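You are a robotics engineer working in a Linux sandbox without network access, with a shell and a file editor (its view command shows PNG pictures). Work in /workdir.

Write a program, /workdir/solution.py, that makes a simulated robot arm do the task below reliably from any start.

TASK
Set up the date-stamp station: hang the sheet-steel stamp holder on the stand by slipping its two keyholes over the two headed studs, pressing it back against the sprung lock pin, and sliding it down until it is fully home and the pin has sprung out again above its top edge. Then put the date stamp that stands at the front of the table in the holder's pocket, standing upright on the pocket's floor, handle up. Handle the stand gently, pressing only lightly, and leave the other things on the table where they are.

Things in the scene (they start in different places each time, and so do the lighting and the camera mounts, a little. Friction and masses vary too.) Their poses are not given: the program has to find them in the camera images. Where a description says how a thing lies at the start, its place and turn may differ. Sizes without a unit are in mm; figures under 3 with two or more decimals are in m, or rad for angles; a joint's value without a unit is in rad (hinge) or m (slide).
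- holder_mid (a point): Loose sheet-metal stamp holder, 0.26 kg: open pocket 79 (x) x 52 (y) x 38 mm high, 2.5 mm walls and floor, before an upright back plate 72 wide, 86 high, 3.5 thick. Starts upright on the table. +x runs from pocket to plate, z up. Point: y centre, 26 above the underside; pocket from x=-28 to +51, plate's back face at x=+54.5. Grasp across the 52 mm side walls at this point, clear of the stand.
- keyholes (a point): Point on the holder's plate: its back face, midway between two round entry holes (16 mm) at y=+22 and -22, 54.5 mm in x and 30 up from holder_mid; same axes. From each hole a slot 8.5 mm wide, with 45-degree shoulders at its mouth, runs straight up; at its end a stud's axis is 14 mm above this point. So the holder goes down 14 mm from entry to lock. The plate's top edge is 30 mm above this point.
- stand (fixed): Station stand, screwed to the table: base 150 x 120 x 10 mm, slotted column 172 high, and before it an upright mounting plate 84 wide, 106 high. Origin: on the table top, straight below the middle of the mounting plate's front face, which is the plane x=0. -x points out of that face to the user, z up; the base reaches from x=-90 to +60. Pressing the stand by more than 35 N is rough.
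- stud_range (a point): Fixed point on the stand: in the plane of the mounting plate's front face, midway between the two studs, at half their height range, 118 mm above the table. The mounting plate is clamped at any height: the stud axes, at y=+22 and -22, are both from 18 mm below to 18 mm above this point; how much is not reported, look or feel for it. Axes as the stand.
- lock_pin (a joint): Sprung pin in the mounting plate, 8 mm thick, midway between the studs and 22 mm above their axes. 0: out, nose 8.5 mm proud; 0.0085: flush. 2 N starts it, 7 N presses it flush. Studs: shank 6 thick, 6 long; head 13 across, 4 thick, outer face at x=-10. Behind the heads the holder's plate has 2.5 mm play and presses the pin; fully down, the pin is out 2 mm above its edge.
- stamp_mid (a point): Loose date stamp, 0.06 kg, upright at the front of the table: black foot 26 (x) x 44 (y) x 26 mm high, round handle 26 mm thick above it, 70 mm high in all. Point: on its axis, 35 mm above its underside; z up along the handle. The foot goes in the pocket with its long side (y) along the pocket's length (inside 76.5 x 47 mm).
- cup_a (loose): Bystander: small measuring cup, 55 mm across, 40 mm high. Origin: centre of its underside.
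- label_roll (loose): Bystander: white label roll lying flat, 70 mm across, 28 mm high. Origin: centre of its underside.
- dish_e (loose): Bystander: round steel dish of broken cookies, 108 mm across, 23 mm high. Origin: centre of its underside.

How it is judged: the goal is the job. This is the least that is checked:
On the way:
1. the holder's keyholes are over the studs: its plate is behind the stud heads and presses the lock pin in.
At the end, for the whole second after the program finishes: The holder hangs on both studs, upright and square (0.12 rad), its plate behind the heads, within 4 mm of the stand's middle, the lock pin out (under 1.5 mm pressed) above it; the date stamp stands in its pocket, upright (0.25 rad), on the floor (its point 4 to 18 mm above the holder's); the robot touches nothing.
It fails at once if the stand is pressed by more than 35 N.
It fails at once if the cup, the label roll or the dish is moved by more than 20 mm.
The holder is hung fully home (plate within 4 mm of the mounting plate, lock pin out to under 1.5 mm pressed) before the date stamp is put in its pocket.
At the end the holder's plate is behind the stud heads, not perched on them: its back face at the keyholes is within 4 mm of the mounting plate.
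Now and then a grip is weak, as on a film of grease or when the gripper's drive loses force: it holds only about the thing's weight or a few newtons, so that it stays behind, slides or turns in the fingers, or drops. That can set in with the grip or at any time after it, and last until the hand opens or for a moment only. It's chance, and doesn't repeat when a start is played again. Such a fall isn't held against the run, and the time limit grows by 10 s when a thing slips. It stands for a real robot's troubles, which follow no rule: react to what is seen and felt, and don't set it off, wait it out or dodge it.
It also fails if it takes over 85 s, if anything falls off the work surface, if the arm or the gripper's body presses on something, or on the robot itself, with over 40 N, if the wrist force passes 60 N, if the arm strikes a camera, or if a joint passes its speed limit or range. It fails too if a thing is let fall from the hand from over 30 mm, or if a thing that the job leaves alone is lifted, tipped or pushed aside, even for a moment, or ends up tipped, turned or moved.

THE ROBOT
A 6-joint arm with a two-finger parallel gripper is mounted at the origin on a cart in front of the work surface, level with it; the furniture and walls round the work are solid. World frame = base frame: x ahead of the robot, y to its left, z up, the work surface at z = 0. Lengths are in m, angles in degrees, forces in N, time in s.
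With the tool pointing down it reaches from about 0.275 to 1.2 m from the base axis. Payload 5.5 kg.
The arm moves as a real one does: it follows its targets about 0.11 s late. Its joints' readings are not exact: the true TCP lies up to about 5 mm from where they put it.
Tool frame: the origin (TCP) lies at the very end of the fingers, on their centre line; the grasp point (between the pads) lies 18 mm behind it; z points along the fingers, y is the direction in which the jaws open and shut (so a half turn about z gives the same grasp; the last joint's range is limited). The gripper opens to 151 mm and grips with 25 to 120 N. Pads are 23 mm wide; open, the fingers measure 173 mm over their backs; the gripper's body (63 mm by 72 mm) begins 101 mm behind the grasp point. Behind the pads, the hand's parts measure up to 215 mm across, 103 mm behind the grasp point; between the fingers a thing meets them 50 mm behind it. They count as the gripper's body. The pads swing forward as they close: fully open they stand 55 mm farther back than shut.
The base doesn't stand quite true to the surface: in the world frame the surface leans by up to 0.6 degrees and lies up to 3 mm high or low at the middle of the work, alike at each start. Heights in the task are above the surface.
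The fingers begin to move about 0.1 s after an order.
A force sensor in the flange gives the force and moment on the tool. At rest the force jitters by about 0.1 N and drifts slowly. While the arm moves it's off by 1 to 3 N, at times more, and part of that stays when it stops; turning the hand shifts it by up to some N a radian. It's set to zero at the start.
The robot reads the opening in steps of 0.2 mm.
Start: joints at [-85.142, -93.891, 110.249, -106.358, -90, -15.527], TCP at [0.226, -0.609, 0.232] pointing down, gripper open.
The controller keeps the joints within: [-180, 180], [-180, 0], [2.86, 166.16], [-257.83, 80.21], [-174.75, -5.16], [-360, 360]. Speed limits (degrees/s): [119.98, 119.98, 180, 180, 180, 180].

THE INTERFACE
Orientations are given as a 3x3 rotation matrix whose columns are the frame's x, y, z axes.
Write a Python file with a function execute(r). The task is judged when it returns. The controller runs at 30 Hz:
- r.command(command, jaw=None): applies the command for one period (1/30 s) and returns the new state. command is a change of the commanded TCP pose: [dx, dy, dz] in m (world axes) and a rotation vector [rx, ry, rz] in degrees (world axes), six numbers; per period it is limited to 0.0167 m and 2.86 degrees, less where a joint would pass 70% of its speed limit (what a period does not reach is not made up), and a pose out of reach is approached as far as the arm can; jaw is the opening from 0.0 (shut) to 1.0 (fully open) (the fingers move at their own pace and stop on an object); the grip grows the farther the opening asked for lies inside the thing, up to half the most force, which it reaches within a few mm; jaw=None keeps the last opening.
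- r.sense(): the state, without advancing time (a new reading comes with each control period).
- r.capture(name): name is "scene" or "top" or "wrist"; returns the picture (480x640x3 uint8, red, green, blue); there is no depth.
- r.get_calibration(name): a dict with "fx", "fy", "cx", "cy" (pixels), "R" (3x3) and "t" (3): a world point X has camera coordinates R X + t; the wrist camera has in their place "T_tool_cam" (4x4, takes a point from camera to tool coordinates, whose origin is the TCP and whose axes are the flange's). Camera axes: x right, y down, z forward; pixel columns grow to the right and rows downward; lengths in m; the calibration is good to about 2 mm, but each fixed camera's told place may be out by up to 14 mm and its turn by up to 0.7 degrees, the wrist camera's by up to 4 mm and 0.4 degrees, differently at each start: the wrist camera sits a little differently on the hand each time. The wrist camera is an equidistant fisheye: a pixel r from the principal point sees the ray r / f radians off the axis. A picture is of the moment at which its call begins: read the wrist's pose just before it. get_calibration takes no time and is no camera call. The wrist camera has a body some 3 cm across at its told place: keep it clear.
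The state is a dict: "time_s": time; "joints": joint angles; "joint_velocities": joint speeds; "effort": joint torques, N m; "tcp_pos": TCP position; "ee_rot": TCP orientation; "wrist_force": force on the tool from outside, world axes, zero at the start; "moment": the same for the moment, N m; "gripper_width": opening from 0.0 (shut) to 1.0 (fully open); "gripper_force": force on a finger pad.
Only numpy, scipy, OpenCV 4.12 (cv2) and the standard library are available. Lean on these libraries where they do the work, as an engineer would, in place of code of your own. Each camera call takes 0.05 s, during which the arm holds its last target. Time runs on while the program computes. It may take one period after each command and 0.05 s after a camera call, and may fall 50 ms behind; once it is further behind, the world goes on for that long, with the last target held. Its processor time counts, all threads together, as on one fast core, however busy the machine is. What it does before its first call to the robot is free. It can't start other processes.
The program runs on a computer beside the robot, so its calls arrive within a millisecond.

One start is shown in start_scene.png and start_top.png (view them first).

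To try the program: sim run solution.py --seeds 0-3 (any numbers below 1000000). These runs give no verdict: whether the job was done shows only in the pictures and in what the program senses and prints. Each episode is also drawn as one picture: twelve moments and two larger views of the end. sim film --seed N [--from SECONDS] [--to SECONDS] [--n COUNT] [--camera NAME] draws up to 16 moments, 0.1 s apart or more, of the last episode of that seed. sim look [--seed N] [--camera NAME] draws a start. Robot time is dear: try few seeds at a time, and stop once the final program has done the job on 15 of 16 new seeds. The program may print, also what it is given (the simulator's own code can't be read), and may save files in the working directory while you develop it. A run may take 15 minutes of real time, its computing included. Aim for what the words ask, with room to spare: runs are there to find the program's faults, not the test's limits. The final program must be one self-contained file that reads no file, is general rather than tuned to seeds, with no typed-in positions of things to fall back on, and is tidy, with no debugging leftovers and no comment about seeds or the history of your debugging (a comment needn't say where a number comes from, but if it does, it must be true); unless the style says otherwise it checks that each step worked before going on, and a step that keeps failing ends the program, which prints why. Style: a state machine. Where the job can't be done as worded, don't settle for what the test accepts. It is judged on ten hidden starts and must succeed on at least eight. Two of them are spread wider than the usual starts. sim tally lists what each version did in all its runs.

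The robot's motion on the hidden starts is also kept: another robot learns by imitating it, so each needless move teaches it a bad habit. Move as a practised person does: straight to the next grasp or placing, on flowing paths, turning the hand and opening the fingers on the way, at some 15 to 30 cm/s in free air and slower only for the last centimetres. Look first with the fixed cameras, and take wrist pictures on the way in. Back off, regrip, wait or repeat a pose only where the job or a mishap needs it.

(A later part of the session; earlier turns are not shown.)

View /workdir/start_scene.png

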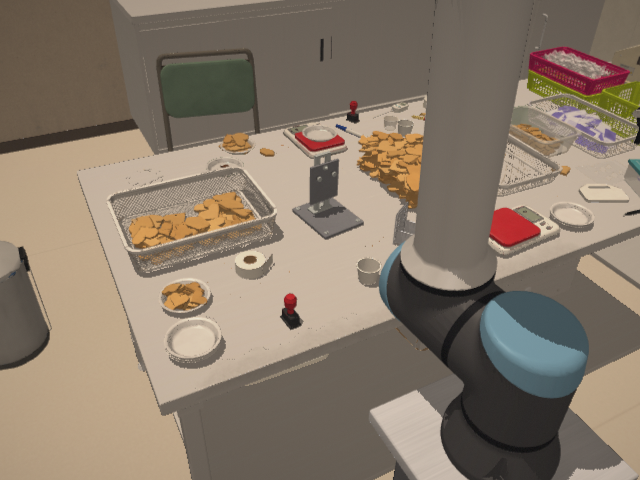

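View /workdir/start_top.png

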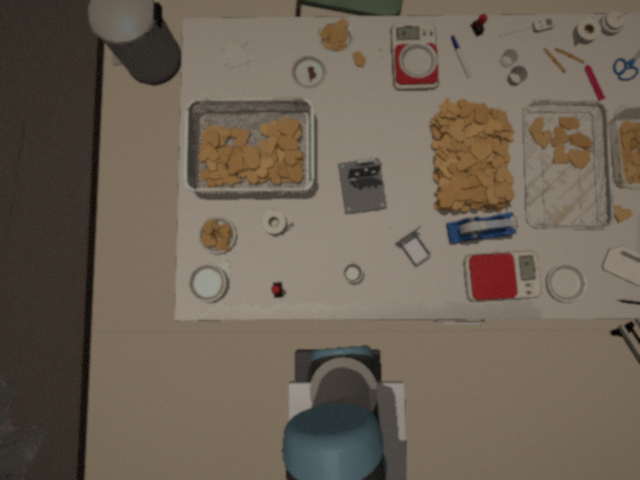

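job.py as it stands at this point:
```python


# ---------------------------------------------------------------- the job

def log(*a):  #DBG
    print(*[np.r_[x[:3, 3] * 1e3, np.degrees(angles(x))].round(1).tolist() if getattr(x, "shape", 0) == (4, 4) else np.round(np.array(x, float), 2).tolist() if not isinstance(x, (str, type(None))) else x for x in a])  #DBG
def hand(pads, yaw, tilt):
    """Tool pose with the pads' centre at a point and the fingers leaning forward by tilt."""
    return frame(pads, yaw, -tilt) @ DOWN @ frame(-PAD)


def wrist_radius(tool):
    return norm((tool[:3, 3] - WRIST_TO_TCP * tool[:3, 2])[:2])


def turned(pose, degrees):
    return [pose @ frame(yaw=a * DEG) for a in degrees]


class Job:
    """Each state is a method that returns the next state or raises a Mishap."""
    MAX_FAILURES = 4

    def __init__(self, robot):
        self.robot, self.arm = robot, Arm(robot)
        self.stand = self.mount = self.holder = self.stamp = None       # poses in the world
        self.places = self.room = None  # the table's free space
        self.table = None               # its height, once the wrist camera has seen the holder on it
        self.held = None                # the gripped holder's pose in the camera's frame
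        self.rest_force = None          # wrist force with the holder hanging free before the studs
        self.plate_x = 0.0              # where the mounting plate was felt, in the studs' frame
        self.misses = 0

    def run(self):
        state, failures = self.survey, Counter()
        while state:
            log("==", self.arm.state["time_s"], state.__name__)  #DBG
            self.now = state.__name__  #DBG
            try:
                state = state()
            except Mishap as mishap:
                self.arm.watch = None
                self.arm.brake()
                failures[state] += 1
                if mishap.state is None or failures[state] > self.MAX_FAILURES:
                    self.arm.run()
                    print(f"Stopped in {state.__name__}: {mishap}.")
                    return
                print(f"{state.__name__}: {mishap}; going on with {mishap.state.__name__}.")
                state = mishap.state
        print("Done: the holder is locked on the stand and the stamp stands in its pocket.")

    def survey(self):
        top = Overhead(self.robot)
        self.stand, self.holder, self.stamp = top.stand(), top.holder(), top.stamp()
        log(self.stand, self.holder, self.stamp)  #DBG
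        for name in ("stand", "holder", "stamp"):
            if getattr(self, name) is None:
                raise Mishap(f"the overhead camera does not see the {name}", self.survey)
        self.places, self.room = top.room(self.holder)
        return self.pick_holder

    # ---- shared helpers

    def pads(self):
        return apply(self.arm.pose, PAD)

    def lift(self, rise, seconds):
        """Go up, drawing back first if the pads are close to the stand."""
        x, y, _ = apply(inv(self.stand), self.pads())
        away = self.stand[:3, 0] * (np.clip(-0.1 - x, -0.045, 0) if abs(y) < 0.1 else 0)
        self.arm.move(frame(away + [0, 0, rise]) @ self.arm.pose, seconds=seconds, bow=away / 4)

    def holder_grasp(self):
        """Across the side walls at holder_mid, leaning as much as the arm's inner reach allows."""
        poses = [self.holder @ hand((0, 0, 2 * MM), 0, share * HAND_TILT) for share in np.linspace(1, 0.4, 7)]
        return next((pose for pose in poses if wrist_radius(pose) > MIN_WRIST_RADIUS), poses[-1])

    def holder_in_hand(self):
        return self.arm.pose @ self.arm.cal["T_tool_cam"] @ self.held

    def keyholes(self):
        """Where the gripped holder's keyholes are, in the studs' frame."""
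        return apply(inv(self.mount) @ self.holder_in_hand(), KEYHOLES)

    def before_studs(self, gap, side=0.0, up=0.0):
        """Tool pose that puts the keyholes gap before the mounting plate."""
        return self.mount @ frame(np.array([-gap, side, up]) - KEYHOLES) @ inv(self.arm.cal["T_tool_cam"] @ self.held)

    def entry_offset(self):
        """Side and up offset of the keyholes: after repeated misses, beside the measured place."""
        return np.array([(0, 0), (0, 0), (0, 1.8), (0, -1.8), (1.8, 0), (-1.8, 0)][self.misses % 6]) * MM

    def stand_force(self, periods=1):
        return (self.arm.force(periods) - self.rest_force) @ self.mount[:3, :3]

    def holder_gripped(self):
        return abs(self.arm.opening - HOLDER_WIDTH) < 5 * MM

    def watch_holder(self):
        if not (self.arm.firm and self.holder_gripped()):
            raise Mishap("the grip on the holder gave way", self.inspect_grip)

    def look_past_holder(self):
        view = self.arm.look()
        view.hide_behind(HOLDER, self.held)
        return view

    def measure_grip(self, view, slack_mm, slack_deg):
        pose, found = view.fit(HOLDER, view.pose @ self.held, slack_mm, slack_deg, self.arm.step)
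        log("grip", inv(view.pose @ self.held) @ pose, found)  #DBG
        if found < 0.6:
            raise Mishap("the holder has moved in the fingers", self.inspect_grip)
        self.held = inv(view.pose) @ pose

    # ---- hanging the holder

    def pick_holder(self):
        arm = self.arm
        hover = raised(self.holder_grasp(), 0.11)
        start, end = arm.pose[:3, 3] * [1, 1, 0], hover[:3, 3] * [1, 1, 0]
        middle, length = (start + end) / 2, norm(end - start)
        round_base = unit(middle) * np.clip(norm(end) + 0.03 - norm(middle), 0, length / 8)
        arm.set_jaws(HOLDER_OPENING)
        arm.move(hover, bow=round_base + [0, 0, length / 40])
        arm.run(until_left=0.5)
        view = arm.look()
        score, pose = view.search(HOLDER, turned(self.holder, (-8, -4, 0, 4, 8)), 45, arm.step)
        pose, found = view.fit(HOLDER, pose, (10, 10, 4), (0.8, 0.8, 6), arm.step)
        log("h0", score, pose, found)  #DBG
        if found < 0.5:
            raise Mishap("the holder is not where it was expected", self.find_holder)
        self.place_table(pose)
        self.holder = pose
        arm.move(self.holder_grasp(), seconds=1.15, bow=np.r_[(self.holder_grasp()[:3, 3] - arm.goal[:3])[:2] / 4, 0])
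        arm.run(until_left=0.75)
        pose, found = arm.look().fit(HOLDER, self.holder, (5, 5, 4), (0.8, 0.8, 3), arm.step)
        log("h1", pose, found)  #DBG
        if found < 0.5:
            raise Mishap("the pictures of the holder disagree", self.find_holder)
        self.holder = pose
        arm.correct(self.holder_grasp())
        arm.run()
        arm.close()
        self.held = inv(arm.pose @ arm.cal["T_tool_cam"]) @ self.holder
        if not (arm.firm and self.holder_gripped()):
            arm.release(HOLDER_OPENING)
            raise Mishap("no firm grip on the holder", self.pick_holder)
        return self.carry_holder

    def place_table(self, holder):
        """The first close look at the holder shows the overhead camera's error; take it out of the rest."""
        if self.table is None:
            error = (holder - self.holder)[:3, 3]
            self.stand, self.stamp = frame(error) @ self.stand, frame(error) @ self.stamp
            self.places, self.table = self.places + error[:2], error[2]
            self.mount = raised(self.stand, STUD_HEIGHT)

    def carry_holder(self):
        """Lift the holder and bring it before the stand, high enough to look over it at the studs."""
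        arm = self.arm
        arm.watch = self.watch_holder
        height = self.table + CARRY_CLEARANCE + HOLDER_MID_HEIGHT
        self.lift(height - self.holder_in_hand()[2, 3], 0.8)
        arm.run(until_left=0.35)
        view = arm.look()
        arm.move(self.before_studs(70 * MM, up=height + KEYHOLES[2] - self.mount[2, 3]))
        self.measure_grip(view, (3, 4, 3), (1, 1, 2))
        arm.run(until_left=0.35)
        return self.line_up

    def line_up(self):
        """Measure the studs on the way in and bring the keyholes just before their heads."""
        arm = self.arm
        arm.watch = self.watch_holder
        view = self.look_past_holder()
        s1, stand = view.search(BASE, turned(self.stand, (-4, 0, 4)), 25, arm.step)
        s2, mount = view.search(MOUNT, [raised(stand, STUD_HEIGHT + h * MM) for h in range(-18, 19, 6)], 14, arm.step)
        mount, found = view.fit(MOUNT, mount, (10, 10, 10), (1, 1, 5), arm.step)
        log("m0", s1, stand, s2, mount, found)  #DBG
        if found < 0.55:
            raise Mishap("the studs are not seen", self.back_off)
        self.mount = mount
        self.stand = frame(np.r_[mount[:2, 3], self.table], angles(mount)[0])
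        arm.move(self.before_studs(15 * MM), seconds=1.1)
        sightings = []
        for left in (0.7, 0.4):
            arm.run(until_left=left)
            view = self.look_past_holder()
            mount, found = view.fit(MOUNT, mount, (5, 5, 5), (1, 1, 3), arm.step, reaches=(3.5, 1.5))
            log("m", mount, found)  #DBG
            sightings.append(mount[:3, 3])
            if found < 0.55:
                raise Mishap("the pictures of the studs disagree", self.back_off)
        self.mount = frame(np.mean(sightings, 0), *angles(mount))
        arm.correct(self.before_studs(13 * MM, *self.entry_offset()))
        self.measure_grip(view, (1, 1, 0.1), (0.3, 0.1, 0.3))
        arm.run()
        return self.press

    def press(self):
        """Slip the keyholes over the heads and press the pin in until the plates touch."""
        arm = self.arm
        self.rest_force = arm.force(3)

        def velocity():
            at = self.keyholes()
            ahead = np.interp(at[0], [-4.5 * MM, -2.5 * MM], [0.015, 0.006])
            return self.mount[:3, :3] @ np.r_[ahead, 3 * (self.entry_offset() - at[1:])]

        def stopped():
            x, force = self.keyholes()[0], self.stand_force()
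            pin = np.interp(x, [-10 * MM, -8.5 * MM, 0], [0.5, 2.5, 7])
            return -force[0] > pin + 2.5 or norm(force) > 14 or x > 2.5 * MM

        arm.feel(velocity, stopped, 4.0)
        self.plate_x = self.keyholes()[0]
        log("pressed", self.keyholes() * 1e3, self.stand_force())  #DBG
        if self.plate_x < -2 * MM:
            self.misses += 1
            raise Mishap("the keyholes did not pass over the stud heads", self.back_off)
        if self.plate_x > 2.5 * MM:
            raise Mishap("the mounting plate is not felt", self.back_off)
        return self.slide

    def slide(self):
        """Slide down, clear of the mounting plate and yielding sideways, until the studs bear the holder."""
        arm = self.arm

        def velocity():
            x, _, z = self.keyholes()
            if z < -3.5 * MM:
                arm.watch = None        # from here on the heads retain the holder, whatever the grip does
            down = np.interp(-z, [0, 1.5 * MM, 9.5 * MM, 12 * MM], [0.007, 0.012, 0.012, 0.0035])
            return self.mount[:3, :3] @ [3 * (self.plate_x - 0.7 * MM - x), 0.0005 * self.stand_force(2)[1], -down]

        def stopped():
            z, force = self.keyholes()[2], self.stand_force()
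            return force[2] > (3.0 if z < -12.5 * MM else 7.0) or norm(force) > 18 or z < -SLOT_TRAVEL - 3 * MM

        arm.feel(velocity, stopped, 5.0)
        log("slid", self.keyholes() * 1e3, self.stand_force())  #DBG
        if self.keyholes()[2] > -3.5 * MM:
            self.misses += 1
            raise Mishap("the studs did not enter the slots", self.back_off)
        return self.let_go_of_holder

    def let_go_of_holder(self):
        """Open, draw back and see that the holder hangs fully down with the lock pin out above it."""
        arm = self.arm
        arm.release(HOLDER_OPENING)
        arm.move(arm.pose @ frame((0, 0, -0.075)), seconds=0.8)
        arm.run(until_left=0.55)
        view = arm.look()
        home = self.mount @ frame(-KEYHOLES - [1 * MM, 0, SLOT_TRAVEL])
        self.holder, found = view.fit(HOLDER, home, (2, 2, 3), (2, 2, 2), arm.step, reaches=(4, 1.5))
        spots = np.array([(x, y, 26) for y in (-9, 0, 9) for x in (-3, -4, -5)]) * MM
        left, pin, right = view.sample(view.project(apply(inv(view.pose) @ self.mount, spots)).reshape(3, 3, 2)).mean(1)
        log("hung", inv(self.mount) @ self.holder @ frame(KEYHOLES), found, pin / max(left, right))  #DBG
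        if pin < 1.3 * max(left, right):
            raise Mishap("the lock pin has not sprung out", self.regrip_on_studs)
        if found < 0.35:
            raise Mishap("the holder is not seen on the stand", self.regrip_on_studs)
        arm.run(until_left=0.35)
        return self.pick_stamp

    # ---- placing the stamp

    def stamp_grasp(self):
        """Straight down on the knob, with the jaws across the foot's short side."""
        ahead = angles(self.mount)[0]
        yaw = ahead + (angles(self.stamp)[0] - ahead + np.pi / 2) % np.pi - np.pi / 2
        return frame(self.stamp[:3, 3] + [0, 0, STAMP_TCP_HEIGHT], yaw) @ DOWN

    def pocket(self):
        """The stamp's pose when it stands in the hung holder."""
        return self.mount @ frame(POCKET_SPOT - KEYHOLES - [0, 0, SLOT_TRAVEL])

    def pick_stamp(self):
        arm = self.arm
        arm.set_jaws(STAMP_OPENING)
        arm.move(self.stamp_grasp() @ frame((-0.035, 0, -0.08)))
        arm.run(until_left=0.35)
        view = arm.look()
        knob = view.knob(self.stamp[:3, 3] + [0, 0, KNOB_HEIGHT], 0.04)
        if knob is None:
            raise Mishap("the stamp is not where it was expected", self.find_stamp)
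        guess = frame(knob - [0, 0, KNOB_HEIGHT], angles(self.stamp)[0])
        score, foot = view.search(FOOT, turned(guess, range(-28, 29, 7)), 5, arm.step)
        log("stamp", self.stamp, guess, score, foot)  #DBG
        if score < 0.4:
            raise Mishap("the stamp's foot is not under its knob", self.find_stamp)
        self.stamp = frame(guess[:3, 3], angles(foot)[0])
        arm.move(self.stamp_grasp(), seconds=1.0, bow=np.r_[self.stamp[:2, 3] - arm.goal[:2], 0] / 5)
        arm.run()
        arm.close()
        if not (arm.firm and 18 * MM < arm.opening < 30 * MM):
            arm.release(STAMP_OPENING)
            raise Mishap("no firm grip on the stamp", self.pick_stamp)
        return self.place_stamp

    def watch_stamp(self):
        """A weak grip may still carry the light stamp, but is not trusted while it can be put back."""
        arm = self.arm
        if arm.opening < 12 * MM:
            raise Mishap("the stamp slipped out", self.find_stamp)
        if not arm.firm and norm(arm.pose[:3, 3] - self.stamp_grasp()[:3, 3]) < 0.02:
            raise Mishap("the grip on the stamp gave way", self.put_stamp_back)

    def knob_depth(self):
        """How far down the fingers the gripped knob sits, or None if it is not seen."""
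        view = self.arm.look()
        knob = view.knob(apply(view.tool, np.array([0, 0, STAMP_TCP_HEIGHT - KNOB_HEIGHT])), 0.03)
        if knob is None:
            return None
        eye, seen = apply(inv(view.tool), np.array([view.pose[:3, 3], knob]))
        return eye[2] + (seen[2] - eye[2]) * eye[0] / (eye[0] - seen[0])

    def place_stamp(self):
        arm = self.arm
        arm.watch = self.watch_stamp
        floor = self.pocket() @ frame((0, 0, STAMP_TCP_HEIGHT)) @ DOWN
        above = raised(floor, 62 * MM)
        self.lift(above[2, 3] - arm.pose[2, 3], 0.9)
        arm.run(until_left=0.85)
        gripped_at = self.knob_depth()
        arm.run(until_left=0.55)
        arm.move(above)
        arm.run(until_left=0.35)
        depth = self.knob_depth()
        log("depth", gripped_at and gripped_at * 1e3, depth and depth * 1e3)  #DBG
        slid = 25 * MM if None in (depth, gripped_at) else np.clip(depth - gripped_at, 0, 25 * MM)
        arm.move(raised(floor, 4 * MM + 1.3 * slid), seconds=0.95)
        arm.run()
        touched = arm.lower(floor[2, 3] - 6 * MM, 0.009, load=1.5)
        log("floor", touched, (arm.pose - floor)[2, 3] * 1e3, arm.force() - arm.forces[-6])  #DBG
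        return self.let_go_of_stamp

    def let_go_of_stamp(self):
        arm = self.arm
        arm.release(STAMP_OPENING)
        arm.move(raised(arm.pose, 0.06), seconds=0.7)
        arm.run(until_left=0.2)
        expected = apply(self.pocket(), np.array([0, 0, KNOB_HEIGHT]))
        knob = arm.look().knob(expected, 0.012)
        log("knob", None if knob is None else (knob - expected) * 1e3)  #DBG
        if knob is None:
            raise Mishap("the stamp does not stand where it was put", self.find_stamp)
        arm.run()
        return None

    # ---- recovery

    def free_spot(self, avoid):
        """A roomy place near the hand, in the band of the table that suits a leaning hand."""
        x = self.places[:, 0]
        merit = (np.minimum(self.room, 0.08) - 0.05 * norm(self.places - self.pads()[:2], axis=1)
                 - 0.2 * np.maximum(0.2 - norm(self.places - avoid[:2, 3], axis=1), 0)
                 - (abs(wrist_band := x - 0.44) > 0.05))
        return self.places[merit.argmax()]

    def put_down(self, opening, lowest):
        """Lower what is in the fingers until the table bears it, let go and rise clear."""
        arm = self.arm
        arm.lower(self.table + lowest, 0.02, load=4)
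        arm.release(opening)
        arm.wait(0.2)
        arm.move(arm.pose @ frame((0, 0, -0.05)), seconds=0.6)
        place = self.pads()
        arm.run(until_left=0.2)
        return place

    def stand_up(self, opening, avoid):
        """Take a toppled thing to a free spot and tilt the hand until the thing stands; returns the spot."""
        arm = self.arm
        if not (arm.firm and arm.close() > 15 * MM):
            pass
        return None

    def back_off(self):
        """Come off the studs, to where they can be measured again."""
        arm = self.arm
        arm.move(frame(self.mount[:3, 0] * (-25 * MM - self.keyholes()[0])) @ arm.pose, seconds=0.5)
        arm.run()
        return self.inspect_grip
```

```bash
cd /workdir; python3 - <<'E'
s=open('job.py').read()
s=s[:s.index("    # ---- recovery")]
s=s.replace("self.back_off","self.inspect_grip")
s=s.replace('raise Mishap("the mounting plate is not felt", self.inspect_grip)','raise Mishap("the holder yields in the fingers", self.set_down_holder)')
s=s.replace('''    def holder_grasp(self):
        """Across the side walls at holder_mid, leaning as much as the arm's inner reach allows."""
        poses = [self.holder @ hand((0, 0, 2 * MM), 0, share * HAND_TILT) for share in np.linspace(1, 0.4, 7)]
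        return next((pose for pose in poses if wrist_radius(pose) > MIN_WRIST_RADIUS), poses[-1])

''','')
s=s.replace("self.holder_grasp()","holder_grasp(self.holder)")
s=s.replace('''def turned(pose''','''def holder_grasp(holder):
    """Across the side walls at holder_mid, leaning as much as the arm's inner reach allows."""
    poses = [holder @ hand((0, 0, 2 * MM), 0, share * HAND_TILT) for share in np.linspace(1, 0.4, 7)]
    return next((pose for pose in poses if wrist_radius(pose) > MIN_WRIST_RADIUS), poses[-1])


def heading(lying):
    """The direction in which a toppled thing's top points."""
    return np.arctan2(lying[1, 2], lying[0, 2])


def turned(pose''')
s=s.replace('''        self.misses = 0
''','''        self.felt_home = False          # the slots' ends were felt to meet the studs
        self.misses = 0
''')
s=s.replace('''            raise Mishap("the studs did not enter the slots", self.inspect_grip)
''','''            raise Mishap("the studs did not enter the slots", self.inspect_grip)
        self.felt_home = arm.firm and abs(self.keyholes()[2] + SLOT_TRAVEL) < 1.2 * MM
''')
s=s.replace("if pin < 1.3 * max(left, right):","if pin < (1.15 if self.felt_home else 1.6) * max(left, right):")
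s=s.replace('''        if found < 0.35:
            raise Mishap("the holder is not seen on the stand", self.regrip_on_studs)''','''        if found < 0.35 and not self.felt_home:
            raise Mishap("the holder is not seen on the stand", self.regrip_on_studs)''')
s=s.replace('''        home = self.mount @ frame(-KEYHOLES - [1 * MM, 0, SLOT_TRAVEL])
        self.holder, found = view.fit(HOLDER, home,''','''        self.holder, found = view.fit(HOLDER, self.hung(),''')
s=s.replace('''    def entry_offset(self)''','''    def hung(self):
        """The holder's pose when it is fully home."""
        return self.mount @ frame(-KEYHOLES - [1 * MM, 0, SLOT_TRAVEL])

    def entry_offset(self)''')
s=s.replace("return self.mount @ frame(POCKET_SPOT - KEYHOLES - [0, 0, SLOT_TRAVEL])","return self.hung() @ frame(POCKET_SPOT)")
s=s.replace('''            raise Mishap("the stamp slipped out", self.find_stamp)''','''            self.stamp = self.under_pads(0)
            raise Mishap("the stamp slipped out", self.find_stamp)''')
s=s.replace('''        if knob is None:
            raise Mishap("the stamp does not stand''','''        if knob is None:
            self.stamp = self.under_pads(0)
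            raise Mishap("the stamp does not stand''')
s=s.replace('''    def lift(self''','''    def under_pads(self, height):
        """The pose at height above the table, under the pads and facing as the hand does."""
        return frame(np.r_[self.pads()[:2], self.table + height], angles(self.arm.pose)[0])

    def lift(self''')
s=s.replace('''        error = (holder - self.holder)[:3, 3]
''','''        error = (holder - self.holder)[:3, 3]
''')
s=s.replace("        self.table = None               # its height, once the wrist camera has seen the holder on it\n","        self.table = 0.0                # its height\n        self.registered = False         # the overhead camera's error has been taken out\n")
s=s.replace("        if self.table is None:\n","        if not self.registered:\n            self.registered = True\n")
s=s.replace("place_table","register")
s=s.replace("            self.mount = raised(self.stand, STUD_HEIGHT)\n","            self.mount = raised(self.stand, STUD_HEIGHT)\n")
s+='''    # ---- recovery

    def free_spot(self, avoid):
        """A roomy place near the hand and away from avoid, at a reach that suits a leaning hand."""
        merit = (np.minimum(self.room, 0.08) - 0.05 * norm(self.places - self.pads()[:2], axis=1)
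                 - 0.2 * np.maximum(0.2 - norm(self.places - avoid[:2, 3], axis=1), 0))
        in_reach = (abs(self.places[:, 0] - 0.44) < 0.05) & (abs(self.places[:, 1]) < 0.3)
        return self.places[in_reach][merit[in_reach].argmax()]

    def rise_to(self, height):
        rise = max(self.table + height - self.pads()[2], 0)
        self.lift(rise, 0.5 + rise / 0.2)
        self.arm.run(until_left=0.25)

    def put_down(self, opening, lowest):
        """Lower what is in the fingers until the table bears it, and let go."""
        self.arm.run()
        self.arm.lower(self.table + lowest, 0.018, load=4)
        self.arm.release(opening)

    def stand_up(self, opening, avoid):
        """Take a gripped, toppled thing to a free spot and lean the hand over until the thing stands."""
        arm = self.arm
        spot = self.free_spot(avoid)
        yaw = -np.copysign(65 * DEG, spot[1])       # puts the leaning hand's wrist to the side of the base
        self.rise_to(0.13)
        arm.move(hand(np.r_[spot, self.table + 0.13], yaw, 0))
        arm.run(until_left=0.4)
        if arm.opening > 12 * MM:
            arm.move(hand(np.r_[spot, self.table + 0.075], yaw, RIGHTING_TILT), seconds=2.2)
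            self.put_down(opening, 15 * MM)

    def leave_studs(self):
        self.arm.run()
        x, y, _ = self.keyholes()
        if x > -20 * MM and abs(y) < 60 * MM:
            self.arm.move(frame(self.mount[:3, 0] * (-30 * MM - x)) @ self.arm.pose, seconds=0.6)
            self.arm.run()

    def inspect_grip(self):
        """Go on if the holder still sits firmly and nearly as it was gripped; else set it down."""
        self.leave_studs()
        if self.arm.firm and self.holder_gripped():
            view = self.arm.look()
            before = view.pose @ self.held
            _, pose = view.search(HOLDER, [before @ frame(pitch=a * DEG) for a in range(-8, 9, 2)], 8)
            pose, found = view.fit(HOLDER, pose, (4, 2, 4), (1, 3, 1))
            moved = inv(before) @ pose
            log("inspect", moved, found)  #DBG
            if found > 0.7 and norm(moved[:3, 3]) < 5 * MM and abs(angles(moved)[1]) < 7 * DEG:
                self.held = inv(view.pose) @ pose
                return self.carry_holder
        return self.set_down_holder

    def set_down_holder(self):
        arm = self.arm
        self.leave_studs()
        at_pick_up = norm(self.pads()[:2] - self.holder[:2, 3]) < 0.02
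        barely_lifted = at_pick_up and self.pads()[2] < self.holder[2, 3] + 0.02
        if self.holder_gripped() and not at_pick_up:
            spot = self.free_spot(self.stamp)
            self.rise_to(0.115)
            arm.move(holder_grasp(frame(np.r_[spot, self.table + 0.11], angles(arm.pose)[0])), speed=0.15)
            while arm.time_left and self.holder_gripped():
                arm.step()
            arm.brake()
        if self.holder_gripped():
            if self.pads()[2] > self.table + 0.09:
                arm.move(raised(arm.pose, self.table + 0.09 - self.pads()[2]), speed=0.1)
            self.put_down(HOLDER_OPENING, 6 * MM)
        self.holder = self.under_pads(HOLDER_MID_HEIGHT)
        if barely_lifted:
            arm.set_jaws(HOLDER_OPENING)
            return self.pick_holder
        return self.find_holder

    def find_holder(self):
        """Look around the place where the holder was last known, for it standing or lying on its plate."""
        arm = self.arm
        arm.run()
        self.rise_to(0.13)
        arm.set_jaws(0.11)
        arm.move(raised(holder_grasp(self.holder @ frame((-0.03, 0, 0))), 0.14))
        arm.run()
        view = arm.look()
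        places = [self.holder @ frame((x, y, 0)) for x in (-0.04, 0.015, 0.07) for y in (-0.055, 0, 0.055)]
        on_back = frame((0, 0, KEYHOLES[0] - HOLDER_MID_HEIGHT), pitch=np.pi / 2)
        for yaws in (range(-24, 25, 8), range(32, 329, 8)):
            sightings = []
            for model, rest, state in ((HOLDER, np.eye(4), self.pick_holder), (TOPPLED_HOLDER, on_back, self.right_holder)):
                score, pose = view.search(model, [p @ rest for place in places for p in turned(place, yaws)], 32)
                pose, found = view.fit(model, pose, (8, 8, 8), (4, 4, 4))
                log("find", score, pose[:3, 3] * 1e3, found)  #DBG
                sightings.append((found + score, found, pose, state))
            _, found, pose, state = max(sightings, key=lambda sighting: sighting[0])
            if found > 0.55:
                self.holder = pose
                return state
        raise Mishap("the holder is not found standing or lying on its plate", None)

    def right_holder(self):
        arm = self.arm
        grasp = hand(self.holder[:3, 3], heading(self.holder), -10 * DEG)
        arm.set_jaws(HOLDER_OPENING)
        arm.move(raised(grasp, 0.07))
        arm.run(until_left=0.25)
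        arm.move(grasp, seconds=1.0)
        arm.run()
        arm.close()
        if arm.firm and self.holder_gripped():
            self.stand_up(HOLDER_OPENING, self.stamp)
        else:
            arm.release(HOLDER_OPENING)
        self.holder = self.under_pads(HOLDER_MID_HEIGHT)
        self.rounds += 1
        return self.find_holder

    def regrip_on_studs(self):
        """The holder stopped short of home: take it again and slide on, if it still hangs on the studs."""
        arm = self.arm
        arm.run()
        view = arm.look()
        _, pose = view.search(HOLDER, [raised(self.hung(), h * MM) for h in range(0, 15, 2)], 10)
        pose, found = view.fit(HOLDER, pose, (2, 2, 3), (2, 3, 2))
        x, y, _ = apply(inv(self.mount) @ pose, KEYHOLES)
        log("on studs", inv(self.mount) @ pose @ frame(KEYHOLES), found)  #DBG
        if found < 0.45 or abs(x) > 5 * MM or abs(y) > 4 * MM:
            self.holder = self.under_pads(HOLDER_MID_HEIGHT)
            return self.find_holder
        arm.move(holder_grasp(pose), seconds=0.9)
        arm.run()
        self.rest_force = arm.force(3)
        arm.close()
        self.held = inv(arm.pose @ arm.cal["T_tool_cam"]) @ pose
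        self.plate_x = self.keyholes()[0] + 0.7 * MM
        return self.slide

    def put_stamp_back(self):
        self.put_down(STAMP_OPENING, self.stamp[2, 3] - self.table + STAMP_TCP_HEIGHT)
        self.rise_to(0.1)
        return self.pick_stamp

    def find_stamp(self):
        """Look around the place where the stamp was last known: in the pocket, standing or lying."""
        arm = self.arm
        arm.run()
        self.rise_to(0.17)
        arm.set_jaws(0.11)
        lookout = frame(self.stamp[:3, 3], angles(self.mount)[0]) @ frame((-0.06, 0, 0.18)) @ DOWN
        arm.move(lookout)
        arm.run()
        view = arm.look()
        in_pocket = view.knob(apply(self.pocket(), np.array([0, 0, KNOB_HEIGHT])), 0.04)
        if in_pocket is not None:
            x, y, _ = apply(inv(self.hung()), in_pocket)
            if abs(x - 13 * MM) < 18 * MM and abs(y) < 11 * MM:
                return None
        sightings = []
        knob = view.knob(np.r_[self.stamp[:2, 3], self.table + KNOB_HEIGHT], 0.25)
        if knob is not None:
            poses = turned(frame(knob - [0, 0, KNOB_HEIGHT]), range(0, 180, 10))
            sightings.append((*view.search(FOOT, poses, 4), self.pick_stamp))
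        handle = view.knob(np.r_[self.stamp[:2, 3], self.table + 13 * MM], 0.25)
        if handle is not None:
            poses = [p @ frame((-52 * MM, 0, rise), pitch=np.pi / 2) @ frame(yaw=spin)
                     for p in turned(frame(handle), range(0, 360, 8)) for rise, spin in ((0, np.pi / 2), (9 * MM, 0))]
            sightings.append((*view.search(FOOT, poses, 5), self.right_stamp))
        log("find", *[x for s in sightings for x in (s[0], s[1][:3, 3] * 1e3)])  #DBG
        score, pose, state = max(sightings, key=lambda sighting: sighting[0], default=(0, None, None))
        if score < 0.4:
            raise Mishap("the stamp is not found standing or lying on the table", None)
        self.stamp = pose
        return state

    def right_stamp(self):
        """Take the lying stamp by its knob, leaning toward its foot as far as reach and stand allow."""
        arm = self.arm
        knob = np.r_[apply(self.stamp, np.array([0, 0, KNOB_HEIGHT - 3 * MM]))[:2], self.table + 18 * MM]
        for lean in range(28, -1, -4):
            grasp = frame(knob, heading(self.stamp), lean * DEG) @ DOWN
            hand_parts = apply(inv(self.stand) @ grasp, np.array([(0.03, 0, -0.12), (0.1, 0, -0.22)]))
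            if wrist_radius(grasp) > MIN_WRIST_RADIUS and norm(hand_parts[:, :2], axis=1).min() > 0.13:
                break
        arm.set_jaws(46 * MM)
        arm.move(raised(grasp, 0.07))
        arm.run(until_left=0.25)
        arm.move(grasp, seconds=1.0)
        arm.run()
        arm.lower(self.table - 8 * MM, 0.012, load=3)
        arm.move(raised(arm.pose, 4 * MM), seconds=0.2)
        arm.run()
        if arm.close() > 15 * MM and arm.firm:
            self.stand_up(STAMP_OPENING, self.stand)
        else:
            arm.release(STAMP_OPENING)
        self.stamp = self.under_pads(0)
        return self.find_stamp


def execute(r):
    Job(r).run()
'''
s=s.replace("        self.rounds += 1\n","")
# count visits instead of failures, so that no loop of states can go on for ever
a=s.index("    def run(self):");b=s.index("    def survey")
s=s[:a]+'''    def run(self):
        state, visits, trouble = self.survey, Counter(), None
        while state:
            visits[state] += 1
            if visits[state] > self.MAX_TRIES:
                print(f"Stopped: {state.__name__} was tried {self.MAX_TRIES} times; last trouble: {trouble}.")
                return
            log("==", self.arm.state["time_s"], state.__name__)  #DBG
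            self.robot.now = state.__name__  #DBG
            try:
                state = state()
            except Mishap as mishap:
                self.arm.watch = None
                self.arm.brake()
                if mishap.state is None:
                    print(f"Stopped in {state.__name__}: {mishap}.")
                    return
                print(f"{state.__name__}: {mishap}; going on with {mishap.state.__name__}.")
                state, trouble = mishap.state, mishap
        print("Done: the holder is locked on the stand and the stamp stands in its pocket.")

'''+s[b:]
s=s.replace("MAX_FAILURES = 4","MAX_TRIES = 6")
s=s.replace("        self.places, self.room = top.room(self.holder)\n","        self.places, self.room = top.room(self.holder)\n        self.mount = raised(self.stand, STUD_HEIGHT)\n")
s=s.replace('''            self.stand, self.stamp = frame(error) @ self.stand, frame(error) @ self.stamp
''','''            self.stand, self.mount, self.stamp = frame(error) @ np.array([self.stand, self.mount, self.stamp])
''').replace('''error[2]
            self.mount = raised(self.stand, STUD_HEIGHT)
''','''error[2]
''')
open('job.py','w').write(s)
E
cat lib.py job.py wrap.py > dev.py; sim run dev.py --seeds 0-3 > o.txt; cat o.txt
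```

```text
seed 0: ran (19.69 s, 0.09 s of it while the program computed)
  peaks (forces smoothed over 0.04 s; joint_speed as a share of its limit): {'wrist_N': 11.5, 'joint_speed': 0.58}
  printed:
    == 0.0 survey
    [665.0, 2.5, 0.0, -16.0, 0.0, 0.0] [497.5, -160.0, 26.0, 24.0, 0.0, 0.0] [451.0, 249.0, 0.0, 10.0, 0.0, 0.0]
    == 0.0 pick_holder
    h0 0.63 [491.5, -163.1, 30.1, 23.2, 0.8, 0.6] 0.82
    h1 [492.4, -164.4, 29.6, 23.4, 0.9, -0.0] 0.91
    == 3.98 carry_holder
    grip [1.0, -1.4, 0.5, 0.4, 0.0, 0.0] 0.94
    == 5.49 line_up
    m0 0.53 [664.9, 1.3, 4.1, -12.0, 0.0, 0.0] 0.74 [657.9, 3.1, 117.6, -14.1, 0.5, -0.3] 0.93
    m [658.4, 3.5, 117.2, -14.0, 0.4, -0.2] 0.94
    m [658.2, 3.6, 117.7, -14.0, 0.4, -0.2] 0.92
    grip [0.1, -0.0, 0.0, 0.0, -0.0, 0.0] 0.92
    == 6.94 press
    pressed [0.12, 0.02, -0.42] [-12.62, -0.41, 2.24]
    == 8.24 slide
    slid [-0.31, -0.29, -14.57] [-1.31, -0.06, 4.26]
    == 10.41 let_go_of_holder
    hung [-1.6, 0.0, -12.7, 0.0, -1.6, 0.3] 0.61 2.39
    == 11.12 pick_stamp
    stamp [444.9, 245.9, 4.1, 10.0, 0.0, 0.0] [443.4, 245.8, 4.1, 10.0, 0.0, 0.0] 0.71 [442.5, 245.7, 4.1, 3.0, 0.0, 0.0]
    == 13.98 place_stamp
    depth -14.51 -14.51
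    floor 1.0 -0.43 [-1.37, 0.19, 6.09]
    == 17.38 let_go_of_stamp
    knob [-0.3, 0.39, 0.0]
    Done: the holder is locked on the stand and the stamp stands in its pocket.
    d/run_84352.pkl
seed 1: ran (23.01 s, 0.11 s of it while the program computed)
  peaks (forces smoothed over 0.04 s; joint_speed as a share of its limit): {'wrist_N': 12.53, 'joint_speed': 0.38}
  printed:
    == 0.0 survey
    [650.0, 7.5, 0.0, 12.0, 0.0, 0.0] [455.0, -117.5, 26.0, 6.0, 0.0, 0.0] [473.1, 287.9, 0.0, -30.0, 0.0, 0.0]
    == 0.0 pick_holder
    h0 0.76 [465.2, -141.1, 30.2, 6.6, 0.7, -0.4] 0.99
    h1 [465.1, -142.0, 29.5, 6.7, 0.7, -0.8] 0.97
    == 4.06 carry_holder
    grip [1.3, 2.2, 0.4, -0.6, 0.0, 0.3] 0.96
    == 5.31 line_up
    m0 0.67 [658.9, -14.5, 4.2, 12.0, 0.0, 0.0] 0.84 [661.8, -12.2, 128.2, 12.7, 1.0, -0.3] 0.99
    m [662.0, -12.3, 128.1, 12.8, 0.8, -0.3] 0.96
    m [661.9, -12.4, 128.7, 12.8, 0.8, -0.3] 0.88
    grip [0.0, 0.1, 0.1, 0.0, -0.0, -0.1] 0.9
    == 6.76 press
    pressed [0.44, 0.05, -0.39] [-14.04, 0.11, 2.01]
    == 8.09 slide
    slid [0.02, 0.05, -14.13] [-0.3, 0.93, 3.91]
    == 10.09 let_go_of_holder
    hung [-1.3, 0.2, -12.5, 0.0, -1.7, -0.4] 0.64 2.26
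    == 10.81 pick_stamp
    stamp [483.2, 264.3, 4.2, -30.0, 0.0, 0.0] [488.2, 273.4, 4.2, -30.0, 0.0, 0.0] 0.76 [486.8, 275.1, 4.2, -37.0, 0.0, 0.0]
    == 13.89 place_stamp
    place_stamp: the grip on the stamp gave way; going on with put_stamp_back.
    == 14.08 put_stamp_back
    == 15.44 pick_stamp
    stamp [488.2, 273.4, 4.2, -37.0, 0.0, 0.0] [490.9, 275.6, 4.2, -37.0, 0.0, 0.0] 0.68 [490.2, 276.1, 4.2, -30.0, 0.0, 0.0]
    == 17.26 place_stamp
    depth -15.83 -15.44
    floor 1.0 1.07 [-1.71, -0.52, 7.16]
    == 20.69 let_go_of_stamp
    knob [-2.32, 2.6, 0.0]
    Done: the holder is locked on the stand and the stamp stands in its pocket.
    d/run_85169.pkl
seed 2: ran (19.68 s, 0.08 s of it while the program computed)
  peaks (forces smoothed over 0.04 s; joint_speed as a share of its limit): {'wrist_N': 11.18, 'joint_speed': 0.43}
  printed:
    == 0.0 survey
    [682.5, -7.5, 0.0, -16.0, 0.0, 0.0] [482.5, -100.0, 26.0, -12.0, 0.0, 0.0] [452.4, 223.8, 0.0, -70.0, 0.0, 0.0]
    == 0.0 pick_holder
    h0 0.82 [467.9, -96.0, 28.3, -11.8, 0.2, -0.1] 0.92
    h1 [467.4, -97.0, 29.2, -11.9, 0.4, -0.4] 0.81
    == 4.13 carry_holder
    grip [1.0, -1.0, -0.4, 0.4, 0.0, -0.2] 0.91
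    == 5.48 line_up
    m0 0.49 [667.3, -8.9, 2.3, -12.0, 0.0, 0.0] 0.8 [670.7, -7.2, 134.2, -12.4, 0.6, -0.9] 0.78
    m [669.9, -7.8, 135.1, -12.2, 0.4, -0.6] 0.91
    m [670.1, -7.9, 135.0, -12.2, 0.3, -0.7] 0.81
    grip [-0.0, -0.0, 0.0, -0.0, 0.0, 0.0] 0.9
    == 6.93 press
    pressed [-0.22, 0.04, -0.42] [-12.7, -0.72, 1.77]
    == 8.17 slide
    slid [-0.63, -0.11, -14.43] [-1.75, -0.15, 4.34]
    == 10.3 let_go_of_holder
    hung [-2.1, 0.5, -11.5, 0.1, -2.2, -0.2] 0.6 3.14
    == 11.02 pick_stamp
    stamp [437.9, 227.8, 2.3, -70.0, 0.0, 0.0] [444.2, 219.5, 2.3, -70.0, 0.0, 0.0] 0.83 [442.1, 219.5, 2.3, -63.0, 0.0, 0.0]
    == 13.97 place_stamp
    depth -14.22 -14.01
    floor 1.0 -0.45 [-1.01, 0.66, 6.12]
    == 17.37 let_go_of_stamp
    knob [-0.12, -0.93, 0.0]
    Done: the holder is locked on the stand and the stamp stands in its pocket.
    d/run_89508.pkl
seed 3: ran (20.02 s, 0.08 s of it while the program computed)
  peaks (forces smoothed over 0.04 s; joint_speed as a share of its limit): {'wrist_N': 11.08, 'joint_speed': 0.36}
  printed:
    == 0.0 survey
    [680.0, -25.0, 0.0, 4.0, 0.0, 0.0] [405.0, -182.5, 26.0, -6.0, 0.0, 0.0] [372.2, 255.1, 0.0, 0.0, 0.0, 0.0]
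    == 0.0 pick_holder
    h0 0.88 [399.7, -172.6, 31.7, -6.3, 0.6, -0.3] 0.93
    h1 [399.6, -172.7, 32.4, -6.2, 0.8, -0.3] 0.97
    == 3.73 carry_holder
    grip [0.5, -0.3, -1.9, 0.1, 2.4, 0.0] 0.96
    == 5.32 line_up
    m0 0.57 [673.8, -17.9, 5.7, 4.0, 0.0, 0.0] 0.8 [679.7, -17.5, 124.8, 2.1, 0.8, -0.3] 0.98
    m [679.9, -17.5, 124.7, 2.2, 0.7, -0.3] 0.94
    m [679.8, -17.4, 125.1, 2.1, 0.7, -0.2] 0.9
    grip [0.1, -0.0, -0.0, -0.0, -0.0, -0.0] 0.94
    == 6.77 press
    pressed [0.1, 0.05, -0.38] [-12.46, -0.83, 1.77]
    == 8.03 slide
    slid [-0.34, -0.5, -14.14] [-0.79, 0.36, 3.64]
    == 10.03 let_go_of_holder
    hung [-2.1, -0.3, -13.1, 0.1, -2.3, -0.2] 0.66 3.16
    == 10.75 pick_stamp
    stamp [366.9, 265.0, 5.7, 0.0, 0.0, 0.0] [376.8, 266.0, 5.7, 0.0, 0.0, 0.0] 0.74 [376.8, 266.9, 5.7, -7.0, 0.0, 0.0]
    == 14.03 place_stamp
    depth -14.14 -14.04
    floor 1.0 0.62 [-0.66, 0.49, 6.37]
    == 17.7 let_go_of_stamp
    knob [-0.56, 0.23, 0.0]
    Done: the holder is locked on the stand and the stamp stands in its pocket.
    d/run_69819.pkl
seed 0 drawn, picture: /workdir/pics/film_14_0.png
seed 1 drawn, picture: /workdir/pics/film_14_1.png
seed 2 drawn, picture: /workdir/pics/film_14_2.png
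seed 3 drawn, picture: /workdir/pics/film_14_3.png
4 run
```

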